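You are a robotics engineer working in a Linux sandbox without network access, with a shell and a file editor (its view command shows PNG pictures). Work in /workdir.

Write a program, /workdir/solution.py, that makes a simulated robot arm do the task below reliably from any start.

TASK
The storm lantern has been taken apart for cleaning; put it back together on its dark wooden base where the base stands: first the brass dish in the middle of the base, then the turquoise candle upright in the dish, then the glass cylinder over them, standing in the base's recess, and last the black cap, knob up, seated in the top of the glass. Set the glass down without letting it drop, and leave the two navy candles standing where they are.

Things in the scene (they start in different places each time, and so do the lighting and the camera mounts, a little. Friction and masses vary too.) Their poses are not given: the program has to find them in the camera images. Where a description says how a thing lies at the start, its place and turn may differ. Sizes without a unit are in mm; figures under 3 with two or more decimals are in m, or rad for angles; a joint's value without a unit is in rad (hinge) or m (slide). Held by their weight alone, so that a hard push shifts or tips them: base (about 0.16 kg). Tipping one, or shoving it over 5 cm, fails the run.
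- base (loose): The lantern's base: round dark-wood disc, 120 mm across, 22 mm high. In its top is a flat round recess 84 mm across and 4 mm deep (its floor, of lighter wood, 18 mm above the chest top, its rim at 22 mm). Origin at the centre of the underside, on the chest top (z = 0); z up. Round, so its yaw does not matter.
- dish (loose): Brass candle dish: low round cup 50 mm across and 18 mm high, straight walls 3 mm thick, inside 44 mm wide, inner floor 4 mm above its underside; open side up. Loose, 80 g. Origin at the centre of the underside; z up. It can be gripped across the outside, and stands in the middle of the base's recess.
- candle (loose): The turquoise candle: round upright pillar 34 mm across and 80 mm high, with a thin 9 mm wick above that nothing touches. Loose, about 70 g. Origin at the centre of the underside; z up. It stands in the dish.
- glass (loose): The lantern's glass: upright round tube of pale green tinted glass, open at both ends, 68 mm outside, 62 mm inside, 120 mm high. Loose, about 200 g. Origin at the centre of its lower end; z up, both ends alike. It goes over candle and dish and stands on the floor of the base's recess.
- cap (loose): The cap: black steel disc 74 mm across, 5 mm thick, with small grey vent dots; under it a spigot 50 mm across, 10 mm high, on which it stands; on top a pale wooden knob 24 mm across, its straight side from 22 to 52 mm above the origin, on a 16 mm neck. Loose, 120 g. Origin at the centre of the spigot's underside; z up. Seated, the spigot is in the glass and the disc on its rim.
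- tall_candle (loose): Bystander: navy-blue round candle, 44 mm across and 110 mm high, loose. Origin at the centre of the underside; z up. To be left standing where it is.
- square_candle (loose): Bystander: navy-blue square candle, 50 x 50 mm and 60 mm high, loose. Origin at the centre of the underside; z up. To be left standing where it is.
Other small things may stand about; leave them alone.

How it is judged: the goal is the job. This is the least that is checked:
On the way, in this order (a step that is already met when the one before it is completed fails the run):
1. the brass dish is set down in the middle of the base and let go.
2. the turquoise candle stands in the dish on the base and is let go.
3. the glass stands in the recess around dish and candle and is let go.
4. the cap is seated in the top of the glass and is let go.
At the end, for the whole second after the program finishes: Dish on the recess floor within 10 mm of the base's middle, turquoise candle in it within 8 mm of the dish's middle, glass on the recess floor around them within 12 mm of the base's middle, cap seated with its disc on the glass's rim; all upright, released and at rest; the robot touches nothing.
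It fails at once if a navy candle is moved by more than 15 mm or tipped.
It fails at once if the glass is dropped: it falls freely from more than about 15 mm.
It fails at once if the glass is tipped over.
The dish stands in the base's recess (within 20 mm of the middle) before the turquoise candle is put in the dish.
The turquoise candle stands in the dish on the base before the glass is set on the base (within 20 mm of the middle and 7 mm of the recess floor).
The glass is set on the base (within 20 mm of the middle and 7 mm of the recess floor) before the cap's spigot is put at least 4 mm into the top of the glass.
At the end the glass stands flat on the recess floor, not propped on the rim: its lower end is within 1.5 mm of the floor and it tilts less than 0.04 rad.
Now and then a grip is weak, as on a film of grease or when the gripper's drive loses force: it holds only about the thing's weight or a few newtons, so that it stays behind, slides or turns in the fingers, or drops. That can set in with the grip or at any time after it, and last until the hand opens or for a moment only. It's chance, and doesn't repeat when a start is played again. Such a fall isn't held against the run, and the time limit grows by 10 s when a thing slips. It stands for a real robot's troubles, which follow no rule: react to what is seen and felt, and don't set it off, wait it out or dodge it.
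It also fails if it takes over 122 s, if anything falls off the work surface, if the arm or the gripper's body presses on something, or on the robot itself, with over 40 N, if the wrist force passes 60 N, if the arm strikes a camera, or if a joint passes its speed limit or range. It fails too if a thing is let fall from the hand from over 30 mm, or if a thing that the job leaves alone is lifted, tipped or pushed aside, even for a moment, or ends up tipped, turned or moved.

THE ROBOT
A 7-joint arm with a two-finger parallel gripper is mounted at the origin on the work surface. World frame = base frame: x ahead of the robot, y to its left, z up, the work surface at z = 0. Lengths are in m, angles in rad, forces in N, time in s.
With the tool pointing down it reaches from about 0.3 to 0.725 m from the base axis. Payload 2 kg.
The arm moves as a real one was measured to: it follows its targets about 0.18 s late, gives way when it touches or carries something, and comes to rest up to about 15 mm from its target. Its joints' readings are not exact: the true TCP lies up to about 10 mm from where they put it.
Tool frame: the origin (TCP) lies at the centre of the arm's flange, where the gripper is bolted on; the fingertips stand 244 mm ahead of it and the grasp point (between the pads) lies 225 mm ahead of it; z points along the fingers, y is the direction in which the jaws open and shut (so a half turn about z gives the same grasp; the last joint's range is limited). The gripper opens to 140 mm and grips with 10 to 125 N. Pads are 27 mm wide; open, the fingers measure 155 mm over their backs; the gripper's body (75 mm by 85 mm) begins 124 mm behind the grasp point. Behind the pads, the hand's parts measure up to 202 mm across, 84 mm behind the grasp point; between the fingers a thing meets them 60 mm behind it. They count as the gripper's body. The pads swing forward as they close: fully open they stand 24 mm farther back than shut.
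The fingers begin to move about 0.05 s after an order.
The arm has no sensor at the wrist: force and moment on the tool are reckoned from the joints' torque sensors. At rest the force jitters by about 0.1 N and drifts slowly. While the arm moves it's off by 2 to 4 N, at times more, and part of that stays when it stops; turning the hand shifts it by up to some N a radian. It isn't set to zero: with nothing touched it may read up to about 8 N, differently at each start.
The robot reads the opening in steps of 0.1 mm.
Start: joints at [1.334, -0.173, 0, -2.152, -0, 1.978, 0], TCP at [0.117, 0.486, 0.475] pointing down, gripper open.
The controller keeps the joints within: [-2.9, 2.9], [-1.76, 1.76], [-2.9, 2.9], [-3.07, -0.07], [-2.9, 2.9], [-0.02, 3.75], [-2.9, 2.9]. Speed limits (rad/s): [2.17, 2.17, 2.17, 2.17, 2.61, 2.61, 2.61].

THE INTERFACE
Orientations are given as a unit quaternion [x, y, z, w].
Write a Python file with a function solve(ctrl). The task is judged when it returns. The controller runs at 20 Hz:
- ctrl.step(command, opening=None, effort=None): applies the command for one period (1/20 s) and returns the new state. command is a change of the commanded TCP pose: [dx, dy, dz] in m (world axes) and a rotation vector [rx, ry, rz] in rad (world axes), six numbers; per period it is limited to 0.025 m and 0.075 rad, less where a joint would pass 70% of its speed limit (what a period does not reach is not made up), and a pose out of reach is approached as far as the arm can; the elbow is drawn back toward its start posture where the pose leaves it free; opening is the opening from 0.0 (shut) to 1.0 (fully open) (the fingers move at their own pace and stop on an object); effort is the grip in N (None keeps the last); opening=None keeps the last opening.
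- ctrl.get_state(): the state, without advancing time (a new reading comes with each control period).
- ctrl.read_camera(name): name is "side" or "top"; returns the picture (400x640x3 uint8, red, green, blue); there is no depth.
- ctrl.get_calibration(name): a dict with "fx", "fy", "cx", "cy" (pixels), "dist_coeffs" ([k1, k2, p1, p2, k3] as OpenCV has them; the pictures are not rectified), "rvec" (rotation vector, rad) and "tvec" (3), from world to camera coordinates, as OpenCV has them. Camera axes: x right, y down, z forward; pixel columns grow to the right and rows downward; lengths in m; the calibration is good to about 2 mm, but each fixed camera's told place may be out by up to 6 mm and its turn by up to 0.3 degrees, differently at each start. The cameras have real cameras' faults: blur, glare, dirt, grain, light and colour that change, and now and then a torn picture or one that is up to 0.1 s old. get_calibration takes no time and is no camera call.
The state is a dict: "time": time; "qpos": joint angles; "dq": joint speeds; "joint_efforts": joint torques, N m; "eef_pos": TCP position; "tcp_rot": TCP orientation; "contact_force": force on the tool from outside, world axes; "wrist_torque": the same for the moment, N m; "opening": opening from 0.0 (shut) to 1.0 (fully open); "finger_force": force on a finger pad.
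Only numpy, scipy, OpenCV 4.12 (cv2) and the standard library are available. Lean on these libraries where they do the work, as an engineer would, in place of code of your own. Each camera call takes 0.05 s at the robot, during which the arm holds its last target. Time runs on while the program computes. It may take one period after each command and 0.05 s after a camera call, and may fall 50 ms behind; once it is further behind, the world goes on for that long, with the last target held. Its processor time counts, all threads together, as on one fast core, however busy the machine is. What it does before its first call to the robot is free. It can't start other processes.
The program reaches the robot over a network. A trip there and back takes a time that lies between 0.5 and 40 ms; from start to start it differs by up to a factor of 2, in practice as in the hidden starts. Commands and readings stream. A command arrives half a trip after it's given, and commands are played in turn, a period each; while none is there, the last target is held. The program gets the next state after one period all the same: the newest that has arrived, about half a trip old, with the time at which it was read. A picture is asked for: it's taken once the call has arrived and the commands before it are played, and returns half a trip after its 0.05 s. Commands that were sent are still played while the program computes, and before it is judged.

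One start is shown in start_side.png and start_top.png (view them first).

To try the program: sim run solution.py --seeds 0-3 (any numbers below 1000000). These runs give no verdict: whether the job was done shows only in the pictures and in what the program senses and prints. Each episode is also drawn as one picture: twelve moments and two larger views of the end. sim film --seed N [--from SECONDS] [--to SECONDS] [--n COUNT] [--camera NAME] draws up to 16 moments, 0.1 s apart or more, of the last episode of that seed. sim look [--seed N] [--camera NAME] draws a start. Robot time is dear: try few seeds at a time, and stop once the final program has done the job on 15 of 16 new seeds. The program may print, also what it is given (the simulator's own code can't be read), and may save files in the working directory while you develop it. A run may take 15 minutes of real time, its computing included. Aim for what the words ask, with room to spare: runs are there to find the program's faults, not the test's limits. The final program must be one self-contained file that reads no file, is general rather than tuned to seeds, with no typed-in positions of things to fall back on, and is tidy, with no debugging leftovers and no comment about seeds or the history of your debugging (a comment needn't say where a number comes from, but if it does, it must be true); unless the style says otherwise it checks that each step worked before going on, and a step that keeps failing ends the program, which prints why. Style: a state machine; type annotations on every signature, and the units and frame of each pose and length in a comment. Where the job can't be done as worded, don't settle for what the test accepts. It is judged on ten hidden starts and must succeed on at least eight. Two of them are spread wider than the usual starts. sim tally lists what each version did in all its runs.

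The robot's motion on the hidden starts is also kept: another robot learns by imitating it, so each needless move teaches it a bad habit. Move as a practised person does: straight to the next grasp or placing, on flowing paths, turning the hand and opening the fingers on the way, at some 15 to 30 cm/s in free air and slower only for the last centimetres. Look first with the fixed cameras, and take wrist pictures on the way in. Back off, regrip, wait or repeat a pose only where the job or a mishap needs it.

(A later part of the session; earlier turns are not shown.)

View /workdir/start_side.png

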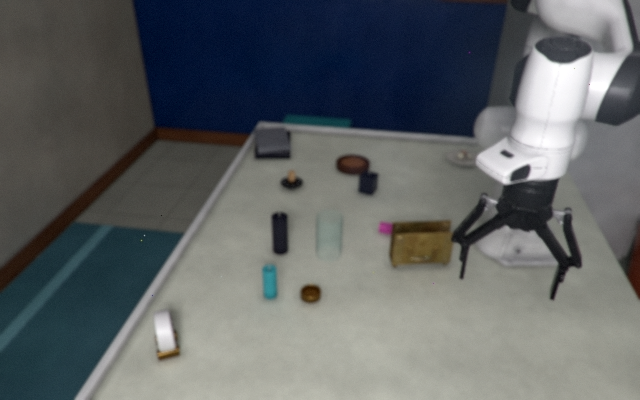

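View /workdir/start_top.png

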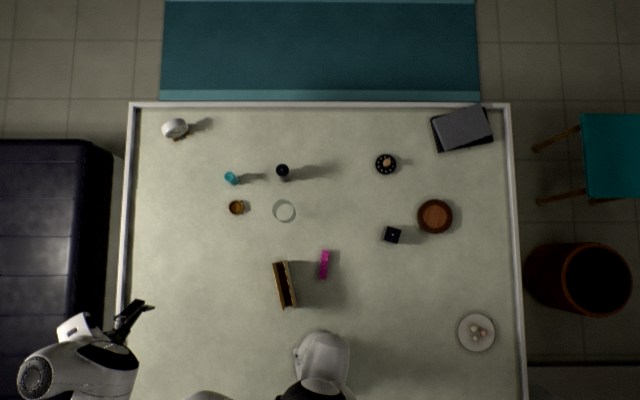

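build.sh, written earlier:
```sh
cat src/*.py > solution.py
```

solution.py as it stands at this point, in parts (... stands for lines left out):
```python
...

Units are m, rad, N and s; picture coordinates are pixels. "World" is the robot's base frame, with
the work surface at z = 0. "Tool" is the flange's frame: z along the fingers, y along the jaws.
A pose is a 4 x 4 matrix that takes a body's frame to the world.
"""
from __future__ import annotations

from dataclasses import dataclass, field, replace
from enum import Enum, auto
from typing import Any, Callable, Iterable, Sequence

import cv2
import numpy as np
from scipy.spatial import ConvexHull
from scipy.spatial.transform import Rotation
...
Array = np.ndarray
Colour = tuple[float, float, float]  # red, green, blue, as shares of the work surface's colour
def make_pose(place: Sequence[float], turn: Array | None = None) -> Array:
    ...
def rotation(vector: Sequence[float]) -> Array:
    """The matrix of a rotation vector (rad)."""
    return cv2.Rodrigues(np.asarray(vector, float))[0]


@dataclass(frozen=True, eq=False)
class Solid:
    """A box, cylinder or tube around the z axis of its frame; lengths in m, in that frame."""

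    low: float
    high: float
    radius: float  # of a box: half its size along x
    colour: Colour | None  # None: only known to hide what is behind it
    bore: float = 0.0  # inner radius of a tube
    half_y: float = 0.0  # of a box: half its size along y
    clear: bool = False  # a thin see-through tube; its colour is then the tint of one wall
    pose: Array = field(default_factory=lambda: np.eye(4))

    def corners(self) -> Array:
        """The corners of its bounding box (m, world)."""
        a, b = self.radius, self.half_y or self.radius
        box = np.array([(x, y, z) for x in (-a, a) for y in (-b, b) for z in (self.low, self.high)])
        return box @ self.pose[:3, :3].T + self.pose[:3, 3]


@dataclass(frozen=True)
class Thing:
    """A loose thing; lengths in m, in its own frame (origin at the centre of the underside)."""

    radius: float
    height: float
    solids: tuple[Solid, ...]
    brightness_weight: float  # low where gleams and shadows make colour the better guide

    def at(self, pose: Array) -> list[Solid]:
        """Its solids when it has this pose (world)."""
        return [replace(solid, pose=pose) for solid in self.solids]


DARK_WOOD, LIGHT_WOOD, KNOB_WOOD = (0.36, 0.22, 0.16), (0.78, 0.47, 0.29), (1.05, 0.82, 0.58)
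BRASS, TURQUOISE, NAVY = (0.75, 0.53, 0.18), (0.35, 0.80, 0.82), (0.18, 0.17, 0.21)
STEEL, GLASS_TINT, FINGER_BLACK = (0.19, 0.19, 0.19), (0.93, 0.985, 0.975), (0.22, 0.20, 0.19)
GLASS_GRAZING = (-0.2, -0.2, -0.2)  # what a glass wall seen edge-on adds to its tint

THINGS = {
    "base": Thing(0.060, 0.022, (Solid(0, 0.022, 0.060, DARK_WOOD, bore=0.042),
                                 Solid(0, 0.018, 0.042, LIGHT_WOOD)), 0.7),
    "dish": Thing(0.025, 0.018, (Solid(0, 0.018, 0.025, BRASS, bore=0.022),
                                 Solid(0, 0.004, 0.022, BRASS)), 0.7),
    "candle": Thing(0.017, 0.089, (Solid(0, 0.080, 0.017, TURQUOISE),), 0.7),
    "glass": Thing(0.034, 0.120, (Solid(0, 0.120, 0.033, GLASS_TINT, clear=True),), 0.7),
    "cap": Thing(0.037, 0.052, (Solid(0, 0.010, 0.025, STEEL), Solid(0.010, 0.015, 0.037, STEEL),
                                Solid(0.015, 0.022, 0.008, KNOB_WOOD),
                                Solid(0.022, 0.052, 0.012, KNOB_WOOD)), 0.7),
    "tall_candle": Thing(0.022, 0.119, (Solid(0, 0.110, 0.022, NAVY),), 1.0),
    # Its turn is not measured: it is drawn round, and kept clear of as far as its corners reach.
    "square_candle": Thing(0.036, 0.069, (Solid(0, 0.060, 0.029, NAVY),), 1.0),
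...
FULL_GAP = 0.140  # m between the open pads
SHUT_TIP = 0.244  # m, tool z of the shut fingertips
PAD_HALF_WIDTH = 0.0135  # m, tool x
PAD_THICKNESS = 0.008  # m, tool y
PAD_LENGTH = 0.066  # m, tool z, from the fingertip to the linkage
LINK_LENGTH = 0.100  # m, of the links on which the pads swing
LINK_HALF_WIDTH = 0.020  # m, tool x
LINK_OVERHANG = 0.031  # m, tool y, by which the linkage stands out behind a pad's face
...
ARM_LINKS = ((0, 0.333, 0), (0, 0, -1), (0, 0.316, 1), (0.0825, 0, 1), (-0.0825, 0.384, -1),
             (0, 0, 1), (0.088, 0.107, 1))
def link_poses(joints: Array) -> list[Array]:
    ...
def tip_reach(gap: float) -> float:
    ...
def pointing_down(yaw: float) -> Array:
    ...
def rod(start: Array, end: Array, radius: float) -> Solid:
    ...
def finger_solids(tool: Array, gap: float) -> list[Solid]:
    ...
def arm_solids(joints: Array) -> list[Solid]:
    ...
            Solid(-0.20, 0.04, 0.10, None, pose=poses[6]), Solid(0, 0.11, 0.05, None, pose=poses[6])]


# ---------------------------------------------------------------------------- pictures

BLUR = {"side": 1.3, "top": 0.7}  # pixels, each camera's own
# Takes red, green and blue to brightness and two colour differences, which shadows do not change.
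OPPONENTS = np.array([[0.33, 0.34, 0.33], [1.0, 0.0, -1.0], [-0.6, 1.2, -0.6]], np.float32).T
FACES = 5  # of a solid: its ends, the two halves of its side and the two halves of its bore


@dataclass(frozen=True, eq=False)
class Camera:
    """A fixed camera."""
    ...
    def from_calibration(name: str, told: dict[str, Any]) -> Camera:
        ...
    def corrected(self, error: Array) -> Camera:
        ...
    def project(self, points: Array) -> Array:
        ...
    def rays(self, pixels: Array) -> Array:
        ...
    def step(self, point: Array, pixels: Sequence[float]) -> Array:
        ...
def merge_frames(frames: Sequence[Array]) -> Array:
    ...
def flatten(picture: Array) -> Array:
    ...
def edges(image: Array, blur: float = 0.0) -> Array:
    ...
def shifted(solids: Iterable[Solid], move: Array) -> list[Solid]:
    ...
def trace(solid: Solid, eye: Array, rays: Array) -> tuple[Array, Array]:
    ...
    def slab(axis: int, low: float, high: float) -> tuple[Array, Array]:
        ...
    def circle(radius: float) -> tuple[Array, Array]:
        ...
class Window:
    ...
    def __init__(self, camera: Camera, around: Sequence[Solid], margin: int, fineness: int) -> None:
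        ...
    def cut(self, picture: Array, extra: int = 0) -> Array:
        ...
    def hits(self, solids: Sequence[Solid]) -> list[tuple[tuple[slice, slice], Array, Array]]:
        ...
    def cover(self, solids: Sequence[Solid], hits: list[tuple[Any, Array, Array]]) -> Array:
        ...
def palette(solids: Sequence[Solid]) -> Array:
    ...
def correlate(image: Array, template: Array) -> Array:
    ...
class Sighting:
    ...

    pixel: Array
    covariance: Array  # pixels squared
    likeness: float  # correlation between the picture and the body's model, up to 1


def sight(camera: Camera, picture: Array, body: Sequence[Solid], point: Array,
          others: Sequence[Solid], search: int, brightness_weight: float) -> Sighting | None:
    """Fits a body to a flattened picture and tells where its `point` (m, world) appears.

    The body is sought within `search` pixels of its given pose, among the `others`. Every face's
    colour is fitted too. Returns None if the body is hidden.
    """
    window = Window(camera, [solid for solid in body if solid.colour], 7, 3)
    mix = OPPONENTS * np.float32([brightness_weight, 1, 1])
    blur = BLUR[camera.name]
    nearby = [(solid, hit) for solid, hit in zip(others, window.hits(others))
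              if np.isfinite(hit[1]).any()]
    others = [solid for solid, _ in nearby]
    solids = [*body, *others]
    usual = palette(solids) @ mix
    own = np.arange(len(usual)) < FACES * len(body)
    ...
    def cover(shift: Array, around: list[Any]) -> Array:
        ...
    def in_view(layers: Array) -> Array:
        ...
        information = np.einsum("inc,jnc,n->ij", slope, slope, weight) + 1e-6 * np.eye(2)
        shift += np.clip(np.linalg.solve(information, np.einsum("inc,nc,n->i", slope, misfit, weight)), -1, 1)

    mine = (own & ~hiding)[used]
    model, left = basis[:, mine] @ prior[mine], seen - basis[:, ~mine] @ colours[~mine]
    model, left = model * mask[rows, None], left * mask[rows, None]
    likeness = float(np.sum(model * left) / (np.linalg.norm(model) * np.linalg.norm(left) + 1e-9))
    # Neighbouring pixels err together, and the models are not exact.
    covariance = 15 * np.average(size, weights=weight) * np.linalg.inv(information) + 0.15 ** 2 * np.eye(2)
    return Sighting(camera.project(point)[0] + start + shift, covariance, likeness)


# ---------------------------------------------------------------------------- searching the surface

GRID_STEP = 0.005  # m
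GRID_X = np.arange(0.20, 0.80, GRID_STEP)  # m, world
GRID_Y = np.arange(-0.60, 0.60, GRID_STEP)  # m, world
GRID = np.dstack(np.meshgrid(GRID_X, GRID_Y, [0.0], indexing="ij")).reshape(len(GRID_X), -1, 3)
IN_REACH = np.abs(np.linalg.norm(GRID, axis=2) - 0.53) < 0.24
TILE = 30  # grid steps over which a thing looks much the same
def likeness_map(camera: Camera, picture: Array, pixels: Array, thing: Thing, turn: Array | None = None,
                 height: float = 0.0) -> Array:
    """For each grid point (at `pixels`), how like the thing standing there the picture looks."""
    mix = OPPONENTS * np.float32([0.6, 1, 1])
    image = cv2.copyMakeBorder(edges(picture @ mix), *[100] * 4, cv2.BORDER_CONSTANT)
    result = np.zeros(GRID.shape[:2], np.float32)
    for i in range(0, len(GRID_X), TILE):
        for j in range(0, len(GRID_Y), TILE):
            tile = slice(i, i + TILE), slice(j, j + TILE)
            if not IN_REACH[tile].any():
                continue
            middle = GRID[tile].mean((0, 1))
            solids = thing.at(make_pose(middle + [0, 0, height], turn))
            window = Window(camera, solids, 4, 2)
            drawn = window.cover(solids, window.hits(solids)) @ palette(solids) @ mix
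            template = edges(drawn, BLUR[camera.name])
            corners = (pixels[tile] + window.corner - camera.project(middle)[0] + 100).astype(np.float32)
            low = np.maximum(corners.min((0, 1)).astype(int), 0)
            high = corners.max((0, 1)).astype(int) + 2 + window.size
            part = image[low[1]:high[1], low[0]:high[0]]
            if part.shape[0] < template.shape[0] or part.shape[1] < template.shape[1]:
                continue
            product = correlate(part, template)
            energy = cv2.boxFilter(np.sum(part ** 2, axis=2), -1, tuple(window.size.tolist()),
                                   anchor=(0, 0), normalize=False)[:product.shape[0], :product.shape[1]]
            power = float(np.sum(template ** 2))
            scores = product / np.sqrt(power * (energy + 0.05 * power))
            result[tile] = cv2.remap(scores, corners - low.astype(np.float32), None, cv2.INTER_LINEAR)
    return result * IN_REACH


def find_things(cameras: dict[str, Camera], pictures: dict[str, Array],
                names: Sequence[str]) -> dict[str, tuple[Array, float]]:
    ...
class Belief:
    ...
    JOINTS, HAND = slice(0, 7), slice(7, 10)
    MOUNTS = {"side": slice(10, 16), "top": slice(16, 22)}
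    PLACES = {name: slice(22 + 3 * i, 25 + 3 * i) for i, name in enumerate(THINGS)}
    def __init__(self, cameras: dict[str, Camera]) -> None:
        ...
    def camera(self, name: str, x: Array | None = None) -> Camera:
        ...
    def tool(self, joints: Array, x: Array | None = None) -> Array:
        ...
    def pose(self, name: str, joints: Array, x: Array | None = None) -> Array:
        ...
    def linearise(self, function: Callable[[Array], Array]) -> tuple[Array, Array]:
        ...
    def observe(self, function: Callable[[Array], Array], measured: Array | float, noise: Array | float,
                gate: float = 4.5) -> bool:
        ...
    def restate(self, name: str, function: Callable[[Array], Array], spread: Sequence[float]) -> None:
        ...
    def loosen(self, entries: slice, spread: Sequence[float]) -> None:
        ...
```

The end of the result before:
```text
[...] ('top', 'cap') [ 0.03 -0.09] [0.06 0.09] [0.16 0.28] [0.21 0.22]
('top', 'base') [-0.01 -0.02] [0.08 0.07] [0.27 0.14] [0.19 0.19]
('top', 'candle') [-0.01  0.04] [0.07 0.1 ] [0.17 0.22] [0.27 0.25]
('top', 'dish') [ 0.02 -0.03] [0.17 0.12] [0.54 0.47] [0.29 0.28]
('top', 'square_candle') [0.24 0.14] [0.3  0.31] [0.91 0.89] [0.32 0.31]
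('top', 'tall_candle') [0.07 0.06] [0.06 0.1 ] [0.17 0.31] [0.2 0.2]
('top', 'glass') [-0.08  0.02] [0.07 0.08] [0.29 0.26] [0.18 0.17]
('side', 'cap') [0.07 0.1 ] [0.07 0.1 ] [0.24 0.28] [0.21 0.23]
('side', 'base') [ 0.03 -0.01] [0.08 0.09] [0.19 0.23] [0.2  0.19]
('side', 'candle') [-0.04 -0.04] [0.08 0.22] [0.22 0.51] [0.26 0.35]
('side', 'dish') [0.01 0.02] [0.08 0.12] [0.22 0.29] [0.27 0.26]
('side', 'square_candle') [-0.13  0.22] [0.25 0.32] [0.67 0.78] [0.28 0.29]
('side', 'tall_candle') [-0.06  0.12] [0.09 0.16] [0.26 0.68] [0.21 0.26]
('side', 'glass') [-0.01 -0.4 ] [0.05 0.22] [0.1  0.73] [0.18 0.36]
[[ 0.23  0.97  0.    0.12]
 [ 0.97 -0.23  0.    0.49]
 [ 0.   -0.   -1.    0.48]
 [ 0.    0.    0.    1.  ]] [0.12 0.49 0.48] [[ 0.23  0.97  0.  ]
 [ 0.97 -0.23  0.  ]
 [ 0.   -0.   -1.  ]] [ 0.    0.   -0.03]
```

```bash
cd /workdir; python3 - <<'E'
p='src/a_model.py';s=open(p).read()
s=s.replace("    brightness_weight: float  # low where gleams and shadows make colour the better guide\n","    spread: tuple[float, float]  # pixels across and down by which light and shade can mislead a fit\n")
s=s.replace("LIGHT_WOOD)), 0.7)","LIGHT_WOOD)), (0.15, 0.15))").replace("BRASS)), 0.7)","BRASS)), (0.25, 0.3))").replace("TURQUOISE),), 0.7)","TURQUOISE),), (0.2, 0.3))")
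s=s.replace("0.033, GLASS_TINT, clear=True),), 0.7)","0.034, GLASS_TINT, clear=True),), (0.25, 0.6))").replace("KNOB_WOOD)), 0.7)","KNOB_WOOD)), (0.15, 0.15))")
s=s.replace("0.022, NAVY),), 1.0)","0.022, NAVY),), (0.15, 0.15))").replace("0.029, NAVY),), 1.0)","0.029, NAVY),), (1.0, 1.0))")
open(p,'w').write(s)
p='src/b_vision.py';s=open(p).read()
s=s.replace("[[0.33, 0.34, 0.33], [1.0","[[0.25, 0.25, 0.25], [1.0")
s=s.replace("search: int, brightness_weight: float)","search: int)").replace("    mix = OPPONENTS * np.float32([brightness_weight, 1, 1])\n","").replace("    mix = OPPONENTS * np.float32([0.6, 1, 1])\n","").replace("@ mix","@ OPPONENTS")
s=s.replace('''    # Neighbouring pixels err together, and the models are not exact.
    covariance = 15 * np.average(size, weights=weight) * np.linalg.inv(information) + 0.15 ** 2 * np.eye(2)
''','''    # The factor allows for neighbouring pixels erring together.
    covariance = 15 * np.average(size, weights=weight) * np.linalg.inv(information)
''')
s+='''

def find_clutter(cameras: dict[str, Camera], pictures: dict[str, Array], known: Sequence[Solid]) -> Array:
    """Other things that stand about, as obstacles: where both views show something above the surface."""
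    masks = {}
    for name, picture in pictures.items():
        colour = cv2.blur(picture, (3, 3)) @ OPPONENTS
        masks[name] = (colour[..., 0] < 0.45) | (np.hypot(colour[..., 1], colour[..., 2]) > 0.2)
    explained = np.zeros(masks["top"].shape, np.uint8)
    for solid in known:
        outline = cv2.convexHull(np.rint(cameras["top"].project(solid.corners())).astype(np.int32))
        cv2.fillConvexPoly(explained, outline, 1)
    masks["top"] &= cv2.dilate(explained, np.ones((7, 7))) == 0
    points = GRID[::2, ::2].reshape(-1, 3)
    tops = np.zeros(len(points))
    standing = np.arange(len(points))
    for height in np.arange(0.02, 0.2, 0.02):
        for name in ("top", "side"):
            if len(standing):
                pixels = np.rint(cameras[name].project(points[standing] + [0, 0, height])).astype(int)
                u, v = np.clip(pixels, 0, np.array(masks[name].shape[::-1]) - 1).T
                standing = standing[masks[name][v, u]]
        tops[standing] = height + 0.02
    return np.c_[points[:, :2], np.full(len(points), 0.01), tops][tops > 0]
'''
open(p,'w').write(s)
E
cat > src/d_motion.py <<'E'


# ---------------------------------------------------------------------------- planning moves
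# The hand's place is that of its "tip": the point where the shut fingertips meet.
# An obstacle is an upright cylinder, given as a row: x, y, radius, top (m, world).

PERIOD = 0.05  # s
TIP = np.array([0.0, 0.0, SHUT_TIP])  # m, tool
CRUISE, CLIMB, APPROACH, CREEP = 0.28, 0.20, 0.10, 0.03  # m/s
TURN_RATE = 0.9  # rad/s
HEADROOM = 0.032  # m kept above obstacles


def clearance(place: Array, yaw: float, gap: float, obstacles: Array) -> float:
    """The least room (m) beside the hand when its tip is at `place` (m, world), turned by `yaw` (rad)."""
    offset = np.abs((obstacles[:, :2] - place[:2]) @ rotation([0, 0, yaw])[:2, :2])
    fingertips = place[2] + SHUT_TIP - tip_reach(gap)
    room = np.inf
    for level, half_x, half_y in ((0.0, PAD_HALF_WIDTH, gap / 2 + PAD_THICKNESS + 0.004),
                                  (PAD_LENGTH, LINK_HALF_WIDTH, gap / 2 + LINK_OVERHANG)):
        distance = np.linalg.norm(np.maximum(offset - [half_x, half_y], 0), axis=1) - obstacles[:, 2]
        room = min(room, distance[obstacles[:, 3] > fingertips + level - 0.012].min(initial=np.inf))
    return float(room)


def best_yaw(place: Array, gap: float, obstacles: Array, liked: float) -> float:
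    """The yaw (rad) nearest to `liked` that leaves the hand ample room at `place` (m, world)."""
    return float(max(np.radians(np.arange(-90, 91, 5)), key=lambda yaw: (
        min(clearance(place, yaw, gap, obstacles), 0.022) - 0.004 * abs(yaw - liked))))


def plan_route(start: Array, goal: Array, width: float, hang: float, obstacles: Array) -> Array:
    """Waypoints of the tip (m, world): straight up, the shortest arch over the obstacles, straight down.

    The fingers or their load reach `width` (m) to the sides, and the load `hang` (m) below the tip.
    """
    share = np.linspace(0, 1, 41)
    track = start[:2] + share[:, None] * (goal - start)[:2]
    reach = np.linalg.norm(track, axis=1)
    track *= np.maximum(1, min(0.40, reach[0], reach[-1]) / reach)[:, None]  # keeps off the arm's own base
    room = np.linalg.norm(track[:, None] - obstacles[:, :2], axis=2) - obstacles[:, 2] - width
    lowest = np.where(room < 0.025, obstacles[:, 3] + hang,
                      np.where(room < 0.025 + LINK_OVERHANG, obstacles[:, 3] - PAD_LENGTH, 0))
    lowest = np.maximum(lowest.max(axis=1, initial=0), hang) + HEADROOM
    lowest[[0, -1]] = np.maximum(lowest[[0, -1]], [start[2], goal[2]])
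    outline = np.c_[np.r_[share, 0, 1], np.r_[lowest, -1, -1]]
    ridge = np.sort([i for i in ConvexHull(outline).vertices if i < len(share)])
    return np.vstack([start, np.c_[track, np.interp(share, share[ridge], lowest[ridge])], goal])


def smooth_path(waypoints: Array, durations: Array, blend: float) -> Array:
    """A row a period along waypoints whose legs take `durations` (s), corners rounded over `blend` (s)."""
    times = np.r_[0, np.cumsum(durations + 1e-9)]
    kernel = np.hanning(round(blend / PERIOD) + 2)[1:-1]
    ticks = np.arange(-len(kernel) + 2, np.ceil(times[-1] / PERIOD) + len(kernel)) * PERIOD
    return np.column_stack([np.convolve(np.interp(ticks, times, column), kernel / kernel.sum(), "valid")
                            for column in waypoints.T])


# ---------------------------------------------------------------------------- the arm


class Arm:
    """Steers the tip along targets in the true world, against the arm's lag and friction."""

    PACE = 0.40  # share of the way to the target that the tip is meant to go each period
    OWN_PACE = 0.25  # the share that the arm goes by itself
    GAIN, INTEGRAL_GAIN = 0.8, 0.2  # on the difference between the meant and the true pose

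    def __init__(self, ctrl: Any, belief: Belief) -> None:
        self.ctrl, self.belief = ctrl, belief
        self.state = ctrl.get_state()
        self.target = self.pose()  # of the tip (world), like the next two
        self.meant = self.target.copy()  # where the tip should have got to by now
        self.lead = self.target.copy()  # the order that would take an arm without friction there
        self.error = np.zeros(6)  # m and rad, world

    @property
    def joints(self) -> Array:
        """The joint readings (rad)."""
        return np.asarray(self.state["qpos"])

    @property
    def gap(self) -> float:
        """The distance (m) between the pads."""
        return float(self.state["opening"]) * FULL_GAP

    def pose(self) -> Array:
        """The tip's pose (world) by the best estimate."""
        return self.belief.tool(self.joints) @ make_pose(TIP)

    @staticmethod
    def difference(to: Array, start: Array) -> Array:
        """The shift (m) and rotation vector (rad) from one pose to another, in world axes."""
        turn = Rotation.from_matrix(to[:3, :3] @ start[:3, :3].T).as_rotvec()
        return np.r_[to[:3, 3] - start[:3, 3], turn]

    @staticmethod
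    def moved(pose: Array, change: Array) -> Array:
        """A pose changed by a shift (m) and a rotation vector (rad), in world axes."""
        return make_pose(pose[:3, 3] + change[:3], rotation(change[3:]) @ pose[:3, :3])

    def step(self, target: Array, gap: float | None = None, effort: float | None = None,
             correct: bool = True) -> None:
        """One period toward a tip pose (world); in contact, `correct` is False so that no force builds up."""
        ahead = self.difference(target, self.meant)
        lead = self.moved(self.meant, ahead * self.PACE / self.OWN_PACE)
        command = self.difference(lead @ make_pose(-TIP), self.lead @ make_pose(-TIP))
        if correct:
            command += self.GAIN * (self.last_error - self.error) + self.INTEGRAL_GAIN * self.last_error
            self.error = self.last_error
        self.state = self.ctrl.step(command, None if gap is None else gap / FULL_GAP, effort)
        self.last_error = self.difference(self.meant, self.pose())
        self.target, self.lead, self.meant = target, lead, self.moved(self.meant, ahead * self.PACE)

    def rebase(self, before: Array) -> None:
        """Carries the targets along when the estimate of the tip's pose has changed from `before`."""
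        change = self.pose() @ np.linalg.inv(before)
        self.target, self.meant, self.lead = change @ self.target, change @ self.meant, change @ self.lead

    def halt(self) -> None:
        """Gives up the move and takes the tip's present height as the target's."""
        behind = make_pose([0, 0, self.pose()[2, 3] - self.meant[2, 3]])
        self.meant = behind @ self.meant
        self.target = self.meant.copy()
        self.last_error[2] = 0.0
E
python3 - <<'E'
p='/workdir/src/d_motion.py';s=open(p).read()
s=s.replace("        self.error = np.zeros(6)  # m and rad, world\n","        self.error = np.zeros(6)  # from the true to the meant pose (m and rad, world)\n        self.answered = np.zeros(6)  # the error that the orders last answered\n")
s=s.replace("self.GAIN * (self.last_error - self.error) + self.INTEGRAL_GAIN * self.last_error\n            self.error = self.last_error","self.GAIN * (self.error - self.answered) + self.INTEGRAL_GAIN * self.error\n            self.answered = self.error.copy()").replace("self.last_error","self.error")
open(p,'w').write(s)
E
cat > src/e_job.py <<'E'


# ---------------------------------------------------------------------------- the job


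@dataclass(frozen=True)
class Part:
    """How a part is gripped and where it goes."""

    name: str
    width: float  # m, where it is gripped
    grip_level: float  # m, of the fingertips above its origin
    effort: float  # N
    support: str  # what it is centred on
    seat: float  # m, world z of its origin when in place
    mouth: float  # m, world z below which its origin only gets if it is lined up
    hover: float  # m, world z of its origin while it is being lined up
    play: float  # m, how far it may end up from the support's middle


PARTS = (Part("dish", 0.050, 0.004, 30.0, "base", 0.018, 0.022, 0.036, 0.007),
         Part("candle", 0.034, 0.045, 30.0, "dish", 0.022, 0.036, 0.050, 0.007),
         Part("glass", 0.068, 0.075, 40.0, "base", 0.018, 0.036, 0.128, 0.010),
         Part("cap", 0.024, 0.025, 30.0, "glass", 0.128, 0.138, 0.152, 0.008))
GRIP_ROOM = 0.040  # m by which the jaws open wider than a part to take it
RELEASE_ROOM = 0.016  # m, the same to let it go
FINGER_SPREAD = (0.2, 0.3)  # pixels across and down by which the fingertips' fit can be off
LEAST_LIKENESS = 0.35
TRIES = 4  # of each step for each part


class State(Enum):
    SURVEY = auto()
    FETCH = auto()
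    GRIP = auto()
    CARRY = auto()
    LINE_UP = auto()
    SET_DOWN = auto()
    RELEASE = auto()
    RECOVER = auto()
    INSPECT = auto()
    DONE = auto()


class Failure(Exception):
    """The job cannot go on."""


class Lost(Exception):
    """The part is no longer between the fingers."""


class Assembly:
    """The state machine: each state is a method that does its step and returns the next state."""

    def __init__(self, ctrl: Any) -> None:
        self.ctrl = ctrl
        self.belief = Belief({name: Camera.from_calibration(name, ctrl.get_calibration(name))
                              for name in ("top", "side")})
        self.arm = Arm(ctrl, self.belief)
        self.clutter = np.zeros((0, 4))
        self.done = 0  # parts in place
        self.yaw = 0.0  # rad, of the hand at its present station

    def run(self) -> None:
        """Steps through the states until the lantern stands, or a step has failed too often."""
        state, visits = State.SURVEY, Counter()
        while state is not State.DONE:
            visits[state, self.done] += 1
            if visits[state, self.done] > TRIES:
                raise Failure(f"{state.name} keeps failing for the {self.part.name}")
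            try:
                state = getattr(self, state.name.lower())()
            except Lost:
                print(f"The {self.part.name} slipped out of the fingers.")
                state = State.RECOVER

    # ---- what is known

    @property
    def part(self) -> Part:
        """The part whose turn it is."""
        return PARTS[min(self.done, len(PARTS) - 1)]

    def place(self, name: str) -> Array:
        """A thing's origin (m, world)."""
        return self.belief.pose(name, self.arm.joints)[:3, 3]

    def obstacles(self, *leave_out: str) -> Array:
        """Everything that stands about, as obstacles."""
        rows = [[*self.place(name)[:2], thing.radius, self.place(name)[2] + thing.height]
                for name, thing in THINGS.items() if name not in (self.belief.held, *leave_out)]
        return np.vstack([rows, self.clutter])

    def tip_above_origin(self) -> float:
        """How far (m) the held part's origin hangs below the tip."""
        return float(self.belief.mean[Belief.PLACES[self.part.name]][2] - SHUT_TIP)

    def goal(self) -> Array:
        """Where (m, world) the present part's origin belongs."""
        goal = self.place(self.part.support).copy()
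        if self.part.name == "glass":
            # It has 6 mm of play around the dish and 8 mm in the recess: keep what is left of both equal.
            toward = self.place("dish") - goal
            toward[2] = 0
            goal += toward * min(1.0, 0.5 + 0.001 / (np.linalg.norm(toward) + 1e-9))
        goal[2] = self.part.seat
        return goal

    def tip_pose_for(self, origin: Array) -> Array:
        """The tip's pose (world) that holds the part upright with its origin at `origin` (m, world)."""
        turn = pointing_down(self.yaw)
        return make_pose(origin + turn @ (TIP - self.belief.mean[Belief.PLACES[self.part.name]]), turn)

    # ---- looking

    def photograph(self, camera: str) -> View:
        """A clean picture of the scene at rest."""
        frames = [self.ctrl.read_camera(camera) for _ in range(2)]
        state = self.ctrl.get_state()
        frames.append(self.ctrl.read_camera(camera))
        return View(camera, flatten(merge_frames(frames)), np.asarray(state["qpos"]),
                    state["opening"] * FULL_GAP)

    def measure(self, view: View, name: str, search: int = 4) -> Seen:
        """Looks for a thing, or for the "fingers", near where it is expected, and learns from it."""
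        belief = self.belief
        bodies = {other: thing.at(belief.pose(other, view.joints)) for other, thing in THINGS.items()}
        bodies["fingers"] = finger_solids(belief.tool(view.joints), view.gap)
        body = bodies.pop(name)
        others = [solid for solids in bodies.values() for solid in solids] + arm_solids(view.joints)

        def point(x: Array) -> Array:
            if name == "fingers":
                return (belief.tool(view.joints, x) @ [0, 0, tip_reach(view.gap) - 0.015, 1])[:3]
            return (belief.pose(name, view.joints, x) @ [0, 0, THINGS[name].height / 3, 1])[:3]

        seen = sight(belief.camera(view.camera), view.picture, body, point(belief.mean), others, search)
        if seen is None:
            return Seen.HIDDEN
        noise = seen.covariance + np.diag(FINGER_SPREAD if name == "fingers" else THINGS[name].spread) ** 2
        if seen.likeness > LEAST_LIKENESS and self.learn(
                lambda x: belief.camera(view.camera, x).project(point(x))[0], seen.pixel, noise):
            return Seen.THERE
        return Seen.MISSING

    def learn(self, function: Callable[[Array], Array], measured: Array | float, noise: Array | float) -> bool:
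        """Belief.observe, with the arm's targets kept in step with the estimate."""
        before = self.arm.pose()
        accepted = self.belief.observe(function, measured, noise)
        self.arm.rebase(before)
        return accepted

    # ---- moving

    def check_grip(self) -> None:
        """Raises Lost if the fingers have closed on nothing."""
        if self.belief.held and self.arm.gap < self.part.width - 0.008:
            raise Lost

    def follow(self, path: Iterable[tuple[Array, float | None]], guard_from: int | None = None) -> bool:
        """Follows tip poses (world) and gaps (m); from step `guard_from` on, stops at a touch and says so."""
        arm, forces, heights = self.arm, [], []
        for index, (pose, gap) in enumerate(path):
            arm.step(pose, gap)
            self.check_grip()
            forces.append(arm.state["contact_force"][2])
            heights.append((arm.pose()[2, 3], arm.meant[2, 3]))
            if guard_from is None or index < max(guard_from, 4):
                continue
            push = np.mean(forces[-2:]) - np.median(forces[-14:-3])
            sunk, meant = np.subtract(heights[-3], heights[-1])
            if push > 7.0 or (push > 2.2 and sunk < 0.25 * meant):
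                arm.halt()
                return True
        return False

    def settle(self, tolerance: float) -> None:
        """Waits, a second at most, until the tip rests within `tolerance` (m) of its target."""
        for _ in range(20):
            before = self.arm.pose()[:3, 3]
            self.follow([(self.arm.target, None)])
            now = self.arm.pose()[:3, 3]
            if np.linalg.norm(now - self.arm.target[:3, 3]) < tolerance and np.linalg.norm(now - before) < 0.0005:
                return

    def travel(self, goal: Array, gap: float | None = None) -> bool:
        """Flies the tip to a pose (world), turning and opening to `gap` (m) on the way; True if it touched."""
        start, held = self.arm.target, self.belief.held
        width = max(max(self.arm.gap, gap or 0.0) / 2 + PAD_THICKNESS, THINGS[held].radius if held else 0.0)
        hang = max(self.tip_above_origin(), 0.0) if held else 0.0
        route = plan_route(start[:3, 3], goal[:3, 3], width, hang, self.obstacles())
        route = np.vstack([route[:-1], route[-1] + [0, 0, min(0.02, route[-2, 2] - route[-1, 2])], route[-1]])
        turn = Arm.difference(goal, start)[3:]
        turned = np.r_[0, np.linspace(0, 1, len(route) - 3), 1, 1]
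        speeds = np.r_[CLIMB, np.full(len(route) - 4, CRUISE), CLIMB, APPROACH]
        durations = np.maximum(np.linalg.norm(np.diff(route, axis=0), axis=1) / speeds,
                               np.diff(turned) * np.linalg.norm(turn) / TURN_RATE)
        rows = smooth_path(np.c_[route, turned], durations, 0.45)
        path = [(make_pose(row[:3], rotation(turn * row[3]) @ start[:3, :3]), gap if row[3] > 0.02 else None)
                for row in rows]
        self.belief.loosen(Belief.HAND, [0.0007] * 3)
        return self.follow(path, guard_from=int(np.argmax(rows[:, 3] > 0.99)))

    def slide(self, legs: Sequence[tuple[Array, float]], guarded: bool = True) -> bool:
        """Moves the tip through nearby places (m, world), each at its speed (m/s); True if it touched."""
        start = self.arm.target
        route = np.vstack([start[:3, 3], *(place for place, _ in legs)])
        durations = np.linalg.norm(np.diff(route, axis=0), axis=1) / [speed for _, speed in legs]
        rows = smooth_path(route, durations, 0.25)
        return self.follow([(make_pose(row, start[:3, :3]), None) for row in rows], 0 if guarded else None)

    def set_fingers(self, gap: float, effort: float | None = None) -> None:
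        """Moves the fingers toward `gap` (m) until they stop, with the arm held still."""
        for index in range(30):
            before = self.arm.gap
            self.arm.step(self.arm.target, gap, effort, correct=False)
            if index >= 2 and abs(self.arm.gap - before) < 0.0005:
                return

    # ---- the states

    def survey(self) -> State:
        """Finds everything with both cameras, and ties the cameras to each other."""
        views = [self.photograph(camera) for camera in ("top", "side")]
        pictures = {view.camera: view.picture for view in views}
        found = find_things(self.belief.told, pictures, list(THINGS))
        for name, (place, _) in found.items():
            self.belief.restate(name, lambda _: place, (0.01, 0.01, 0.0))
        seen = {name: [] for name in THINGS}
        for view in views:
            for name in THINGS:
                seen[name].append(self.measure(view, name, 5))
        missing = [name for name in THINGS if Seen.THERE not in seen[name] or found[name][1] < 0.25]
        if missing:
            print("Not found:", ", ".join(missing))
            return State.SURVEY
        known = [solid for name, thing in THINGS.items() for solid in thing.at(make_pose(self.place(name)))]
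        self.clutter = find_clutter({name: self.belief.camera(name) for name in pictures}, pictures, known)
        return State.FETCH

    def grip_place(self) -> Array:
        """Where (m, world) the tip belongs for gripping the present part."""
        level = self.part.grip_level - (SHUT_TIP - tip_reach(self.part.width))
        return self.place(self.part.name) + [0, 0, level]

    def fetch(self) -> State:
        """Takes the open fingers to the part, and checks on the last one from there."""
        part, gap = self.part, self.part.width + GRIP_ROOM
        goal = self.grip_place()
        self.yaw = best_yaw(goal, gap, self.obstacles(part.name), 0.0)
        goal[2] = max(goal[2], 0.025)
        self.travel(make_pose(goal, pointing_down(self.yaw)), gap)
        self.settle(0.003)
        side = self.photograph("side")
        self.measure(side, "fingers", 7)
        if self.done:
            last = PARTS[self.done - 1]
            for view in (self.photograph("top"), side):
                self.measure(view, last.name)
        return State.GRIP

    def grip(self) -> State:
        """Centres the fingers on the part and closes them."""
        part, arm, belief = self.part, self.arm, self.belief
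        goal, here = self.grip_place(), arm.pose()[:3, 3]
        if np.linalg.norm(goal - here) > 0.003:
            if not self.slide([(goal + [0, 0, max(0.0, 0.6 * (here - goal)[2])], APPROACH), (goal, 0.05)]):
                self.settle(0.002)
        self.set_fingers(0.0, part.effort)
        if abs(arm.gap - part.width) > 0.004:
            raise Lost
        joints = arm.joints

        def in_hand(x: Array) -> Array:  # the jaws have centred it
            return (np.linalg.inv(belief.tool(joints, x)) @ belief.pose(part.name, joints, x))[:3, 3] * [1, 0, 1]

        belief.restate(part.name, in_hand, (0.0007, 0.0003, 0.0005))
        belief.held, belief.turn_in_hand = part.name, pointing_down(0.0)
        return State.CARRY

    def carry(self) -> State:
        """Takes the part to just above its place."""
        part, goal = self.part, self.goal()
        seated = goal + [0, 0, self.tip_above_origin()]
        lantern = ("base", *(earlier.name for earlier in PARTS[:self.done]))
        self.yaw = best_yaw(seated, part.width + RELEASE_ROOM, self.obstacles(*lantern), 0.0)
        goal[2] = part.hover
        self.travel(self.tip_pose_for(goal))
        return State.LINE_UP

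    def line_up(self) -> State:
        """Measures where the fingers and the part really are."""
        self.settle(0.003)
        side = self.photograph("side")
        self.measure(side, "fingers")
        self.measure(side, self.part.name)
        return State.SET_DOWN

    def set_down(self) -> State:
        """Lowers the part until it is felt to rest, and checks that this is at its seat's height."""
        part, joints = self.part, None
        seat = self.tip_pose_for(self.goal())[:3, 3]
        above = self.arm.target[2, 3] - seat[2]
        levels = ((above - 0.003, 0.04), (part.mouth - part.seat + 0.010, APPROACH), (-0.015, CREEP))
        touched = self.slide([(seat + [0, 0, min(level, above - 0.003)], speed) for level, speed in levels])
        joints = self.arm.joints
        if touched and self.learn(lambda x: self.belief.pose(part.name, joints, x)[2, 3], part.seat, 0.0004 ** 2):
            return State.RELEASE
        print(f"The {part.name} did not reach its seat.")
        self.slide([(seat + [0, 0, part.hover - part.seat], APPROACH)], guarded=False)
        return State.LINE_UP

    def release(self) -> State:
        """Lets go of the part."""
        part, belief, joints = self.part, self.belief, self.arm.joints
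        belief.restate(part.name, lambda x: belief.pose(part.name, joints, x)[:3, 3], (0.0007, 0.0007, 0.0))
        belief.held = None
        self.set_fingers(part.width + RELEASE_ROOM)
        self.done += 1
        return State.FETCH if self.done < len(PARTS) else State.INSPECT

    def recover(self) -> State:
        raise Failure("lost")

    def inspect(self) -> State:
        """Draws the hand back and checks the cap."""
        self.slide([(self.arm.target[:3, 3] + [0, 0, 0.08], CLIMB)], guarded=False)
        self.settle(0.005)
        self.measure(self.photograph("side"), "cap")
        return State.DONE


def solve(ctrl: Any) -> None:
    """Puts the lantern together, or prints why it could not."""
    try:
        Assembly(ctrl).run()
        print("The lantern is assembled.")
    except Failure as failure:
        print(f"Stopped: {failure}.")
E
python3 - <<'E'
p='/workdir/src/e_job.py';s=open(p).read()
s=s.replace('''class Failure(''','''class Seen(Enum):
    THERE = auto()
    MISSING = auto()
    HIDDEN = auto()


@dataclass(frozen=True)
class View:
    """A flattened picture, and how the robot stood when it was taken."""

    camera: str
    picture: Array
    joints: Array  # rad, as read
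    gap: float  # m


class Failure(''')
open(p,'w').write(s)
p='/workdir/src/a_model.py';s=open(p).read()
s=s.replace("from dataclasses","from collections import Counter\nfrom dataclasses")
open(p,'w').write(s)
E
cat > hooks.py <<'E'

# ---- development hooks
import pickle, os
np.set_printoptions(precision=1,suppress=True,linewidth=200)
LOG=dict(steps=[],views=[],ev=[]);CUR={}
class Rec:
    def __init__(s,c): s.c=c
    def __getattr__(s,k): return getattr(s.c,k)
    def step(s,*a):
        st=s.c.step(*a);A=CUR['A']
        LOG['steps'].append((st,a,A.arm.meant[:3,3].copy(),A.arm.error.copy(),CUR.get('state')));return st
def T(): return '%5.1f'%CUR['A'].ctrl.get_state()['time']
def say(*a): LOG['ev'].append(T()+' '+' '.join(map(str,a)))
_sight=sight
def sight(cam,pic,body,pt,oth,search,*a,**k):
    r=_sight(cam,pic,body,pt,oth,search,*a,**k);CUR['s']=(r,cam.project(pt)[0]);return r
_m=Assembly.measure
def m(self,view,name,*a,**k):
    mean=self.belief.mean.copy();CUR['s']=(None,None)
    r=_m(self,view,name,*a,**k);s,p=CUR['s']
    LOG['views'].append((T(),view.camera,name,view.joints,view.gap,mean,self.belief.mean.copy(),self.belief.held,self.belief.turn_in_hand.copy(),id(view.picture)));LOG.setdefault('pics',{})[id(view.picture)]=view.picture
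    if CUR['state']!='survey' or r!=Seen.THERE: say('   ',view.camera,name,r.name,*([] if s is None else ['d=%.2f,%.2f'%tuple(s.pixel-p),'sd=%.2f,%.2f'%tuple(np.sqrt(np.diag(s.covariance))),'like=%.2f'%s.likeness]))
    return r
Assembly.measure=m
def wrap(n):
    f=getattr(Assembly,n)
    def g(self):
        CUR['state']=n;say(n.upper(),self.part.name,'tip',self.arm.pose()[:3,3]*1e3,'err',(self.arm.pose()[:3,3]-self.arm.pose()[:3,2]*SHUT_TIP-self.arm.state['eef_pos'])*1e3,'yaw %.0f'%np.degrees(self.yaw),'gap %.1f ff %.0f'%(self.arm.gap*1e3,self.arm.state['finger_force']),*(['inhand',self.belief.mean[Belief.PLACES[self.belief.held]]*1e3,'off',(self.place(self.belief.held)-self.goal())*1e3] if self.belief.held else []))
        return f(self)
    setattr(Assembly,n,g)
for st in State:
    if st is not State.DONE: wrap(st.name.lower())
_init=Assembly.__init__
def init(self,c):
    CUR['A']=self;_init(self,c)
Assembly.__init__=init
_solve=solve
def solve(ctrl):
    try: _solve(Rec(ctrl))
    finally:
        A=CUR['A'];LOG['told']={n:ctrl.get_calibration(n) for n in('side','top')};LOG['clutter']=A.clutter;LOG['mean']=A.belief.mean
        LOG['pics']={k:v.astype(np.float16) for k,v in LOG.get('pics',{}).items()}
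        print('offsets',*[f"{p.name} {(A.place(p.name)-A.place(p.support))[:2]*1e3}" for p in PARTS])
        f='logs/r%d.pkl'%int(abs(LOG['told']['top']['tvec'][0])*1e7);print(f);pickle.dump(LOG,open(f,'wb'))
E
cat > run.sh <<'E'
# usage: run.sh seeds
sh build.sh; mkdir -p logs; cat solution.py hooks.py $2 > dev.py
sim run dev.py --seeds $1 > log.txt
python3 - <<'P'
import re,os
t=open('log.txt').read()
for blk in re.split(r'(?m)^(?=seed \d+: )',t):
    m=re.match(r'seed (\d+)',blk);f=re.search(r'logs/r\d+.pkl',blk)
    if m and f: os.rename(f[0],f'logs/{m[1]}.pkl')
print(re.sub(r'(?m)^\s*(logs/r\d+.pkl|printed:)\n','',t).replace("(forces smoothed over 0.04 s; joint_speed as a share of its limit)",""))
P
E
cat > ev.py <<'E'
import pickle,sys
for s in sys.argv[1:]:
    print('==',s);print('\n'.join(pickle.load(open(f'logs/{s}.pkl','rb'))['ev']))
E
time sh run.sh 0; python3 ev.py 0
```

```text
seed 0: ran (40.1 s, 1.68 s of it while the program computed)
  peaks : {'wrist_N': 33.62, 'joint_speed': 0.5}
    The cap slipped out of the fingers.
    Stopped: lost.
    offsets dish [4.1 2.4] candle [ 1.4 -1.2] glass [3.4 0.9] cap [199.7 157. ]
seed 0 drawn, picture: /workdir/pics/film_28_0.png
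1 run

== 0
  0.0 SURVEY dish tip [117.4 486.5 231.9] err [ 0.  0. -0.] yaw 0 gap 140.0 ff 0
  2.0 FETCH dish tip [117.4 486.5 231.9] err [ 0.  0. -0.] yaw 0 gap 140.0 ff 0
  5.5     side fingers THERE d=1.78,0.75 sd=0.30,0.79 like=0.89
  5.5 GRIP dish tip [415.3 235.7  23.9] err [-1.8  0.2 -1.7] yaw 0 gap 90.0 ff 0
  7.5 CARRY dish tip [424.4 229.4   3.4] err [-1.9  0.2 -1.7] yaw 0 gap 47.8 ff 30 inhand [  1.    0.  247.4] off [ 43.6 489.  -18. ]
 10.3 LINE_UP dish tip [ 389.7 -260.1   28.6] err [-0.9  1.3 -1.6] yaw 0 gap 46.7 ff 36 inhand [  1.    0.  247.4] off [ 8.8 -0.5  7.1]
 11.5     side fingers THERE d=-1.05,-0.29 sd=0.25,0.43 like=0.96
 11.5     side dish THERE d=0.12,0.77 sd=0.31,0.36 like=0.94
 11.5 SET_DOWN dish tip [ 384.2 -260.6   40.9] err [ 0.8  3.2 -0.3] yaw 0 gap 46.7 ff 36 inhand [  0.8  -0.  249.1] off [ 3.8 -0.3 17.8]
 12.4 RELEASE dish tip [ 385.3 -259.1   23.6] err [ 0.8  3.  -0.6] yaw 0 gap 46.7 ff 37 inhand [  0.7  -0.  249.5] off [4.8 0.9 0.2]
 12.6 FETCH candle tip [ 382.  -262.7   22.5] err [ 0.8  3.  -0.6] yaw 0 gap 66.0 ff 0
 17.2     side fingers THERE d=-0.36,-0.53 sd=0.13,0.43 like=0.88
 17.5     top dish THERE d=-0.45,-0.34 sd=0.74,0.63 like=0.90
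 17.5     side dish THERE d=1.16,0.59 sd=0.48,0.37 like=0.94
 17.5 GRIP candle tip [627.7 264.3  49.8] err [-2.   3.4  0.7] yaw -70 gap 74.0 ff 0
 19.0 CARRY candle tip [622.5 266.3  44.5] err [-2.   3.3  0.7] yaw -70 gap 32.4 ff 29 inhand [ -1.3   0.  288.5] off [237.1 526.5 -22. ]
 22.2 LINE_UP candle tip [ 375.1 -269.3   82.6] err [0.8 3.1 0.1] yaw 0 gap 32.4 ff 29 inhand [ -1.3   0.  288.5] off [-12.3 -10.   16.1]
 23.4     side fingers THERE d=-1.14,0.46 sd=0.30,0.41 like=0.84
 23.4     side candle THERE d=-0.97,-0.72 sd=0.19,0.36 like=0.82
 23.4 SET_DOWN candle tip [ 396.8 -250.4   98.6] err [ 2.3  3.4 -0.2] yaw 0 gap 32.4 ff 29 inhand [  0.3   0.  287.7] off [12.5  7.9 32.9]
 24.8 RELEASE candle tip [ 386.4 -259.8   64.1] err [2.4 3.4 0.4] yaw 0 gap 32.4 ff 30 inhand [  0.3   0.  286.5] off [ 2.2 -1.3 -0.4]
 25.1 FETCH glass tip [ 383.  -259.3   60.2] err [2.4 3.4 0.4] yaw 0 gap 50.0 ff 0
 28.2     side fingers THERE d=0.19,-0.33 sd=0.18,0.17 like=0.97
 28.4     top candle HIDDEN
 28.4     side candle THERE d=0.46,0.34 sd=0.21,0.47 like=0.90
 28.4 GRIP glass tip [ 425.8 -117.8   74.9] err [1.  3.2 0.8] yaw 0 gap 108.0 ff 0
 29.4 CARRY glass tip [ 419.6 -118.3   71. ] err [1.  3.2 0.8] yaw 0 gap 67.9 ff 42 inhand [ -1.  -0. 315.] off [ 35.2 140.8 -18. ]
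 30.9 LINE_UP glass tip [ 391.6 -269.1  187.7] err [2.5 3.2 0.7] yaw 0 gap 65.4 ff 43 inhand [ -1.  -0. 315.] off [  6.5 -10.5  98.7]
 32.2     side fingers THERE d=-0.13,0.69 sd=0.24,0.31 like=0.86
 32.2     side glass MISSING d=-2.43,-0.56 sd=0.37,0.86 like=0.33
 32.2 SET_DOWN glass tip [ 386.2 -256.7  195.5] err [ 2.5  3.3 -0.1] yaw 0 gap 65.4 ff 43 inhand [ -1.1   0.  314.6] off [  2.1   2.3 107. ]
 34.2 RELEASE glass tip [ 385.  -260.2   90.6] err [ 2.2  3.2 -1.3] yaw 0 gap 65.4 ff 44 inhand [ -1.    0.  315.9] off [ 0.7 -1.1  0.7]
 34.5 FETCH cap tip [ 384.9 -261.5   88.9] err [ 2.2  3.2 -1.3] yaw 0 gap 84.0 ff 0
 37.7     side fingers MISSING d=-0.07,6.54 sd=0.41,0.68 like=0.74
 37.9     top glass THERE d=-0.07,0.05 sd=0.26,0.23 like=0.86
 37.9     side glass THERE d=0.08,0.69 sd=0.18,0.50 like=0.55
 37.9 GRIP cap tip [ 578.6 -108.    51.3] err [ 1.   4.3 -1.3] yaw 0 gap 64.0 ff 4
 38.7 RECOVER cap tip [ 587.6 -102.6   54.5] err [ 1.   4.3 -1.4] yaw 0 gap 0.2 ff 5

real	1m37.309s
user	0m0.076s
sys	0m0.037s
```

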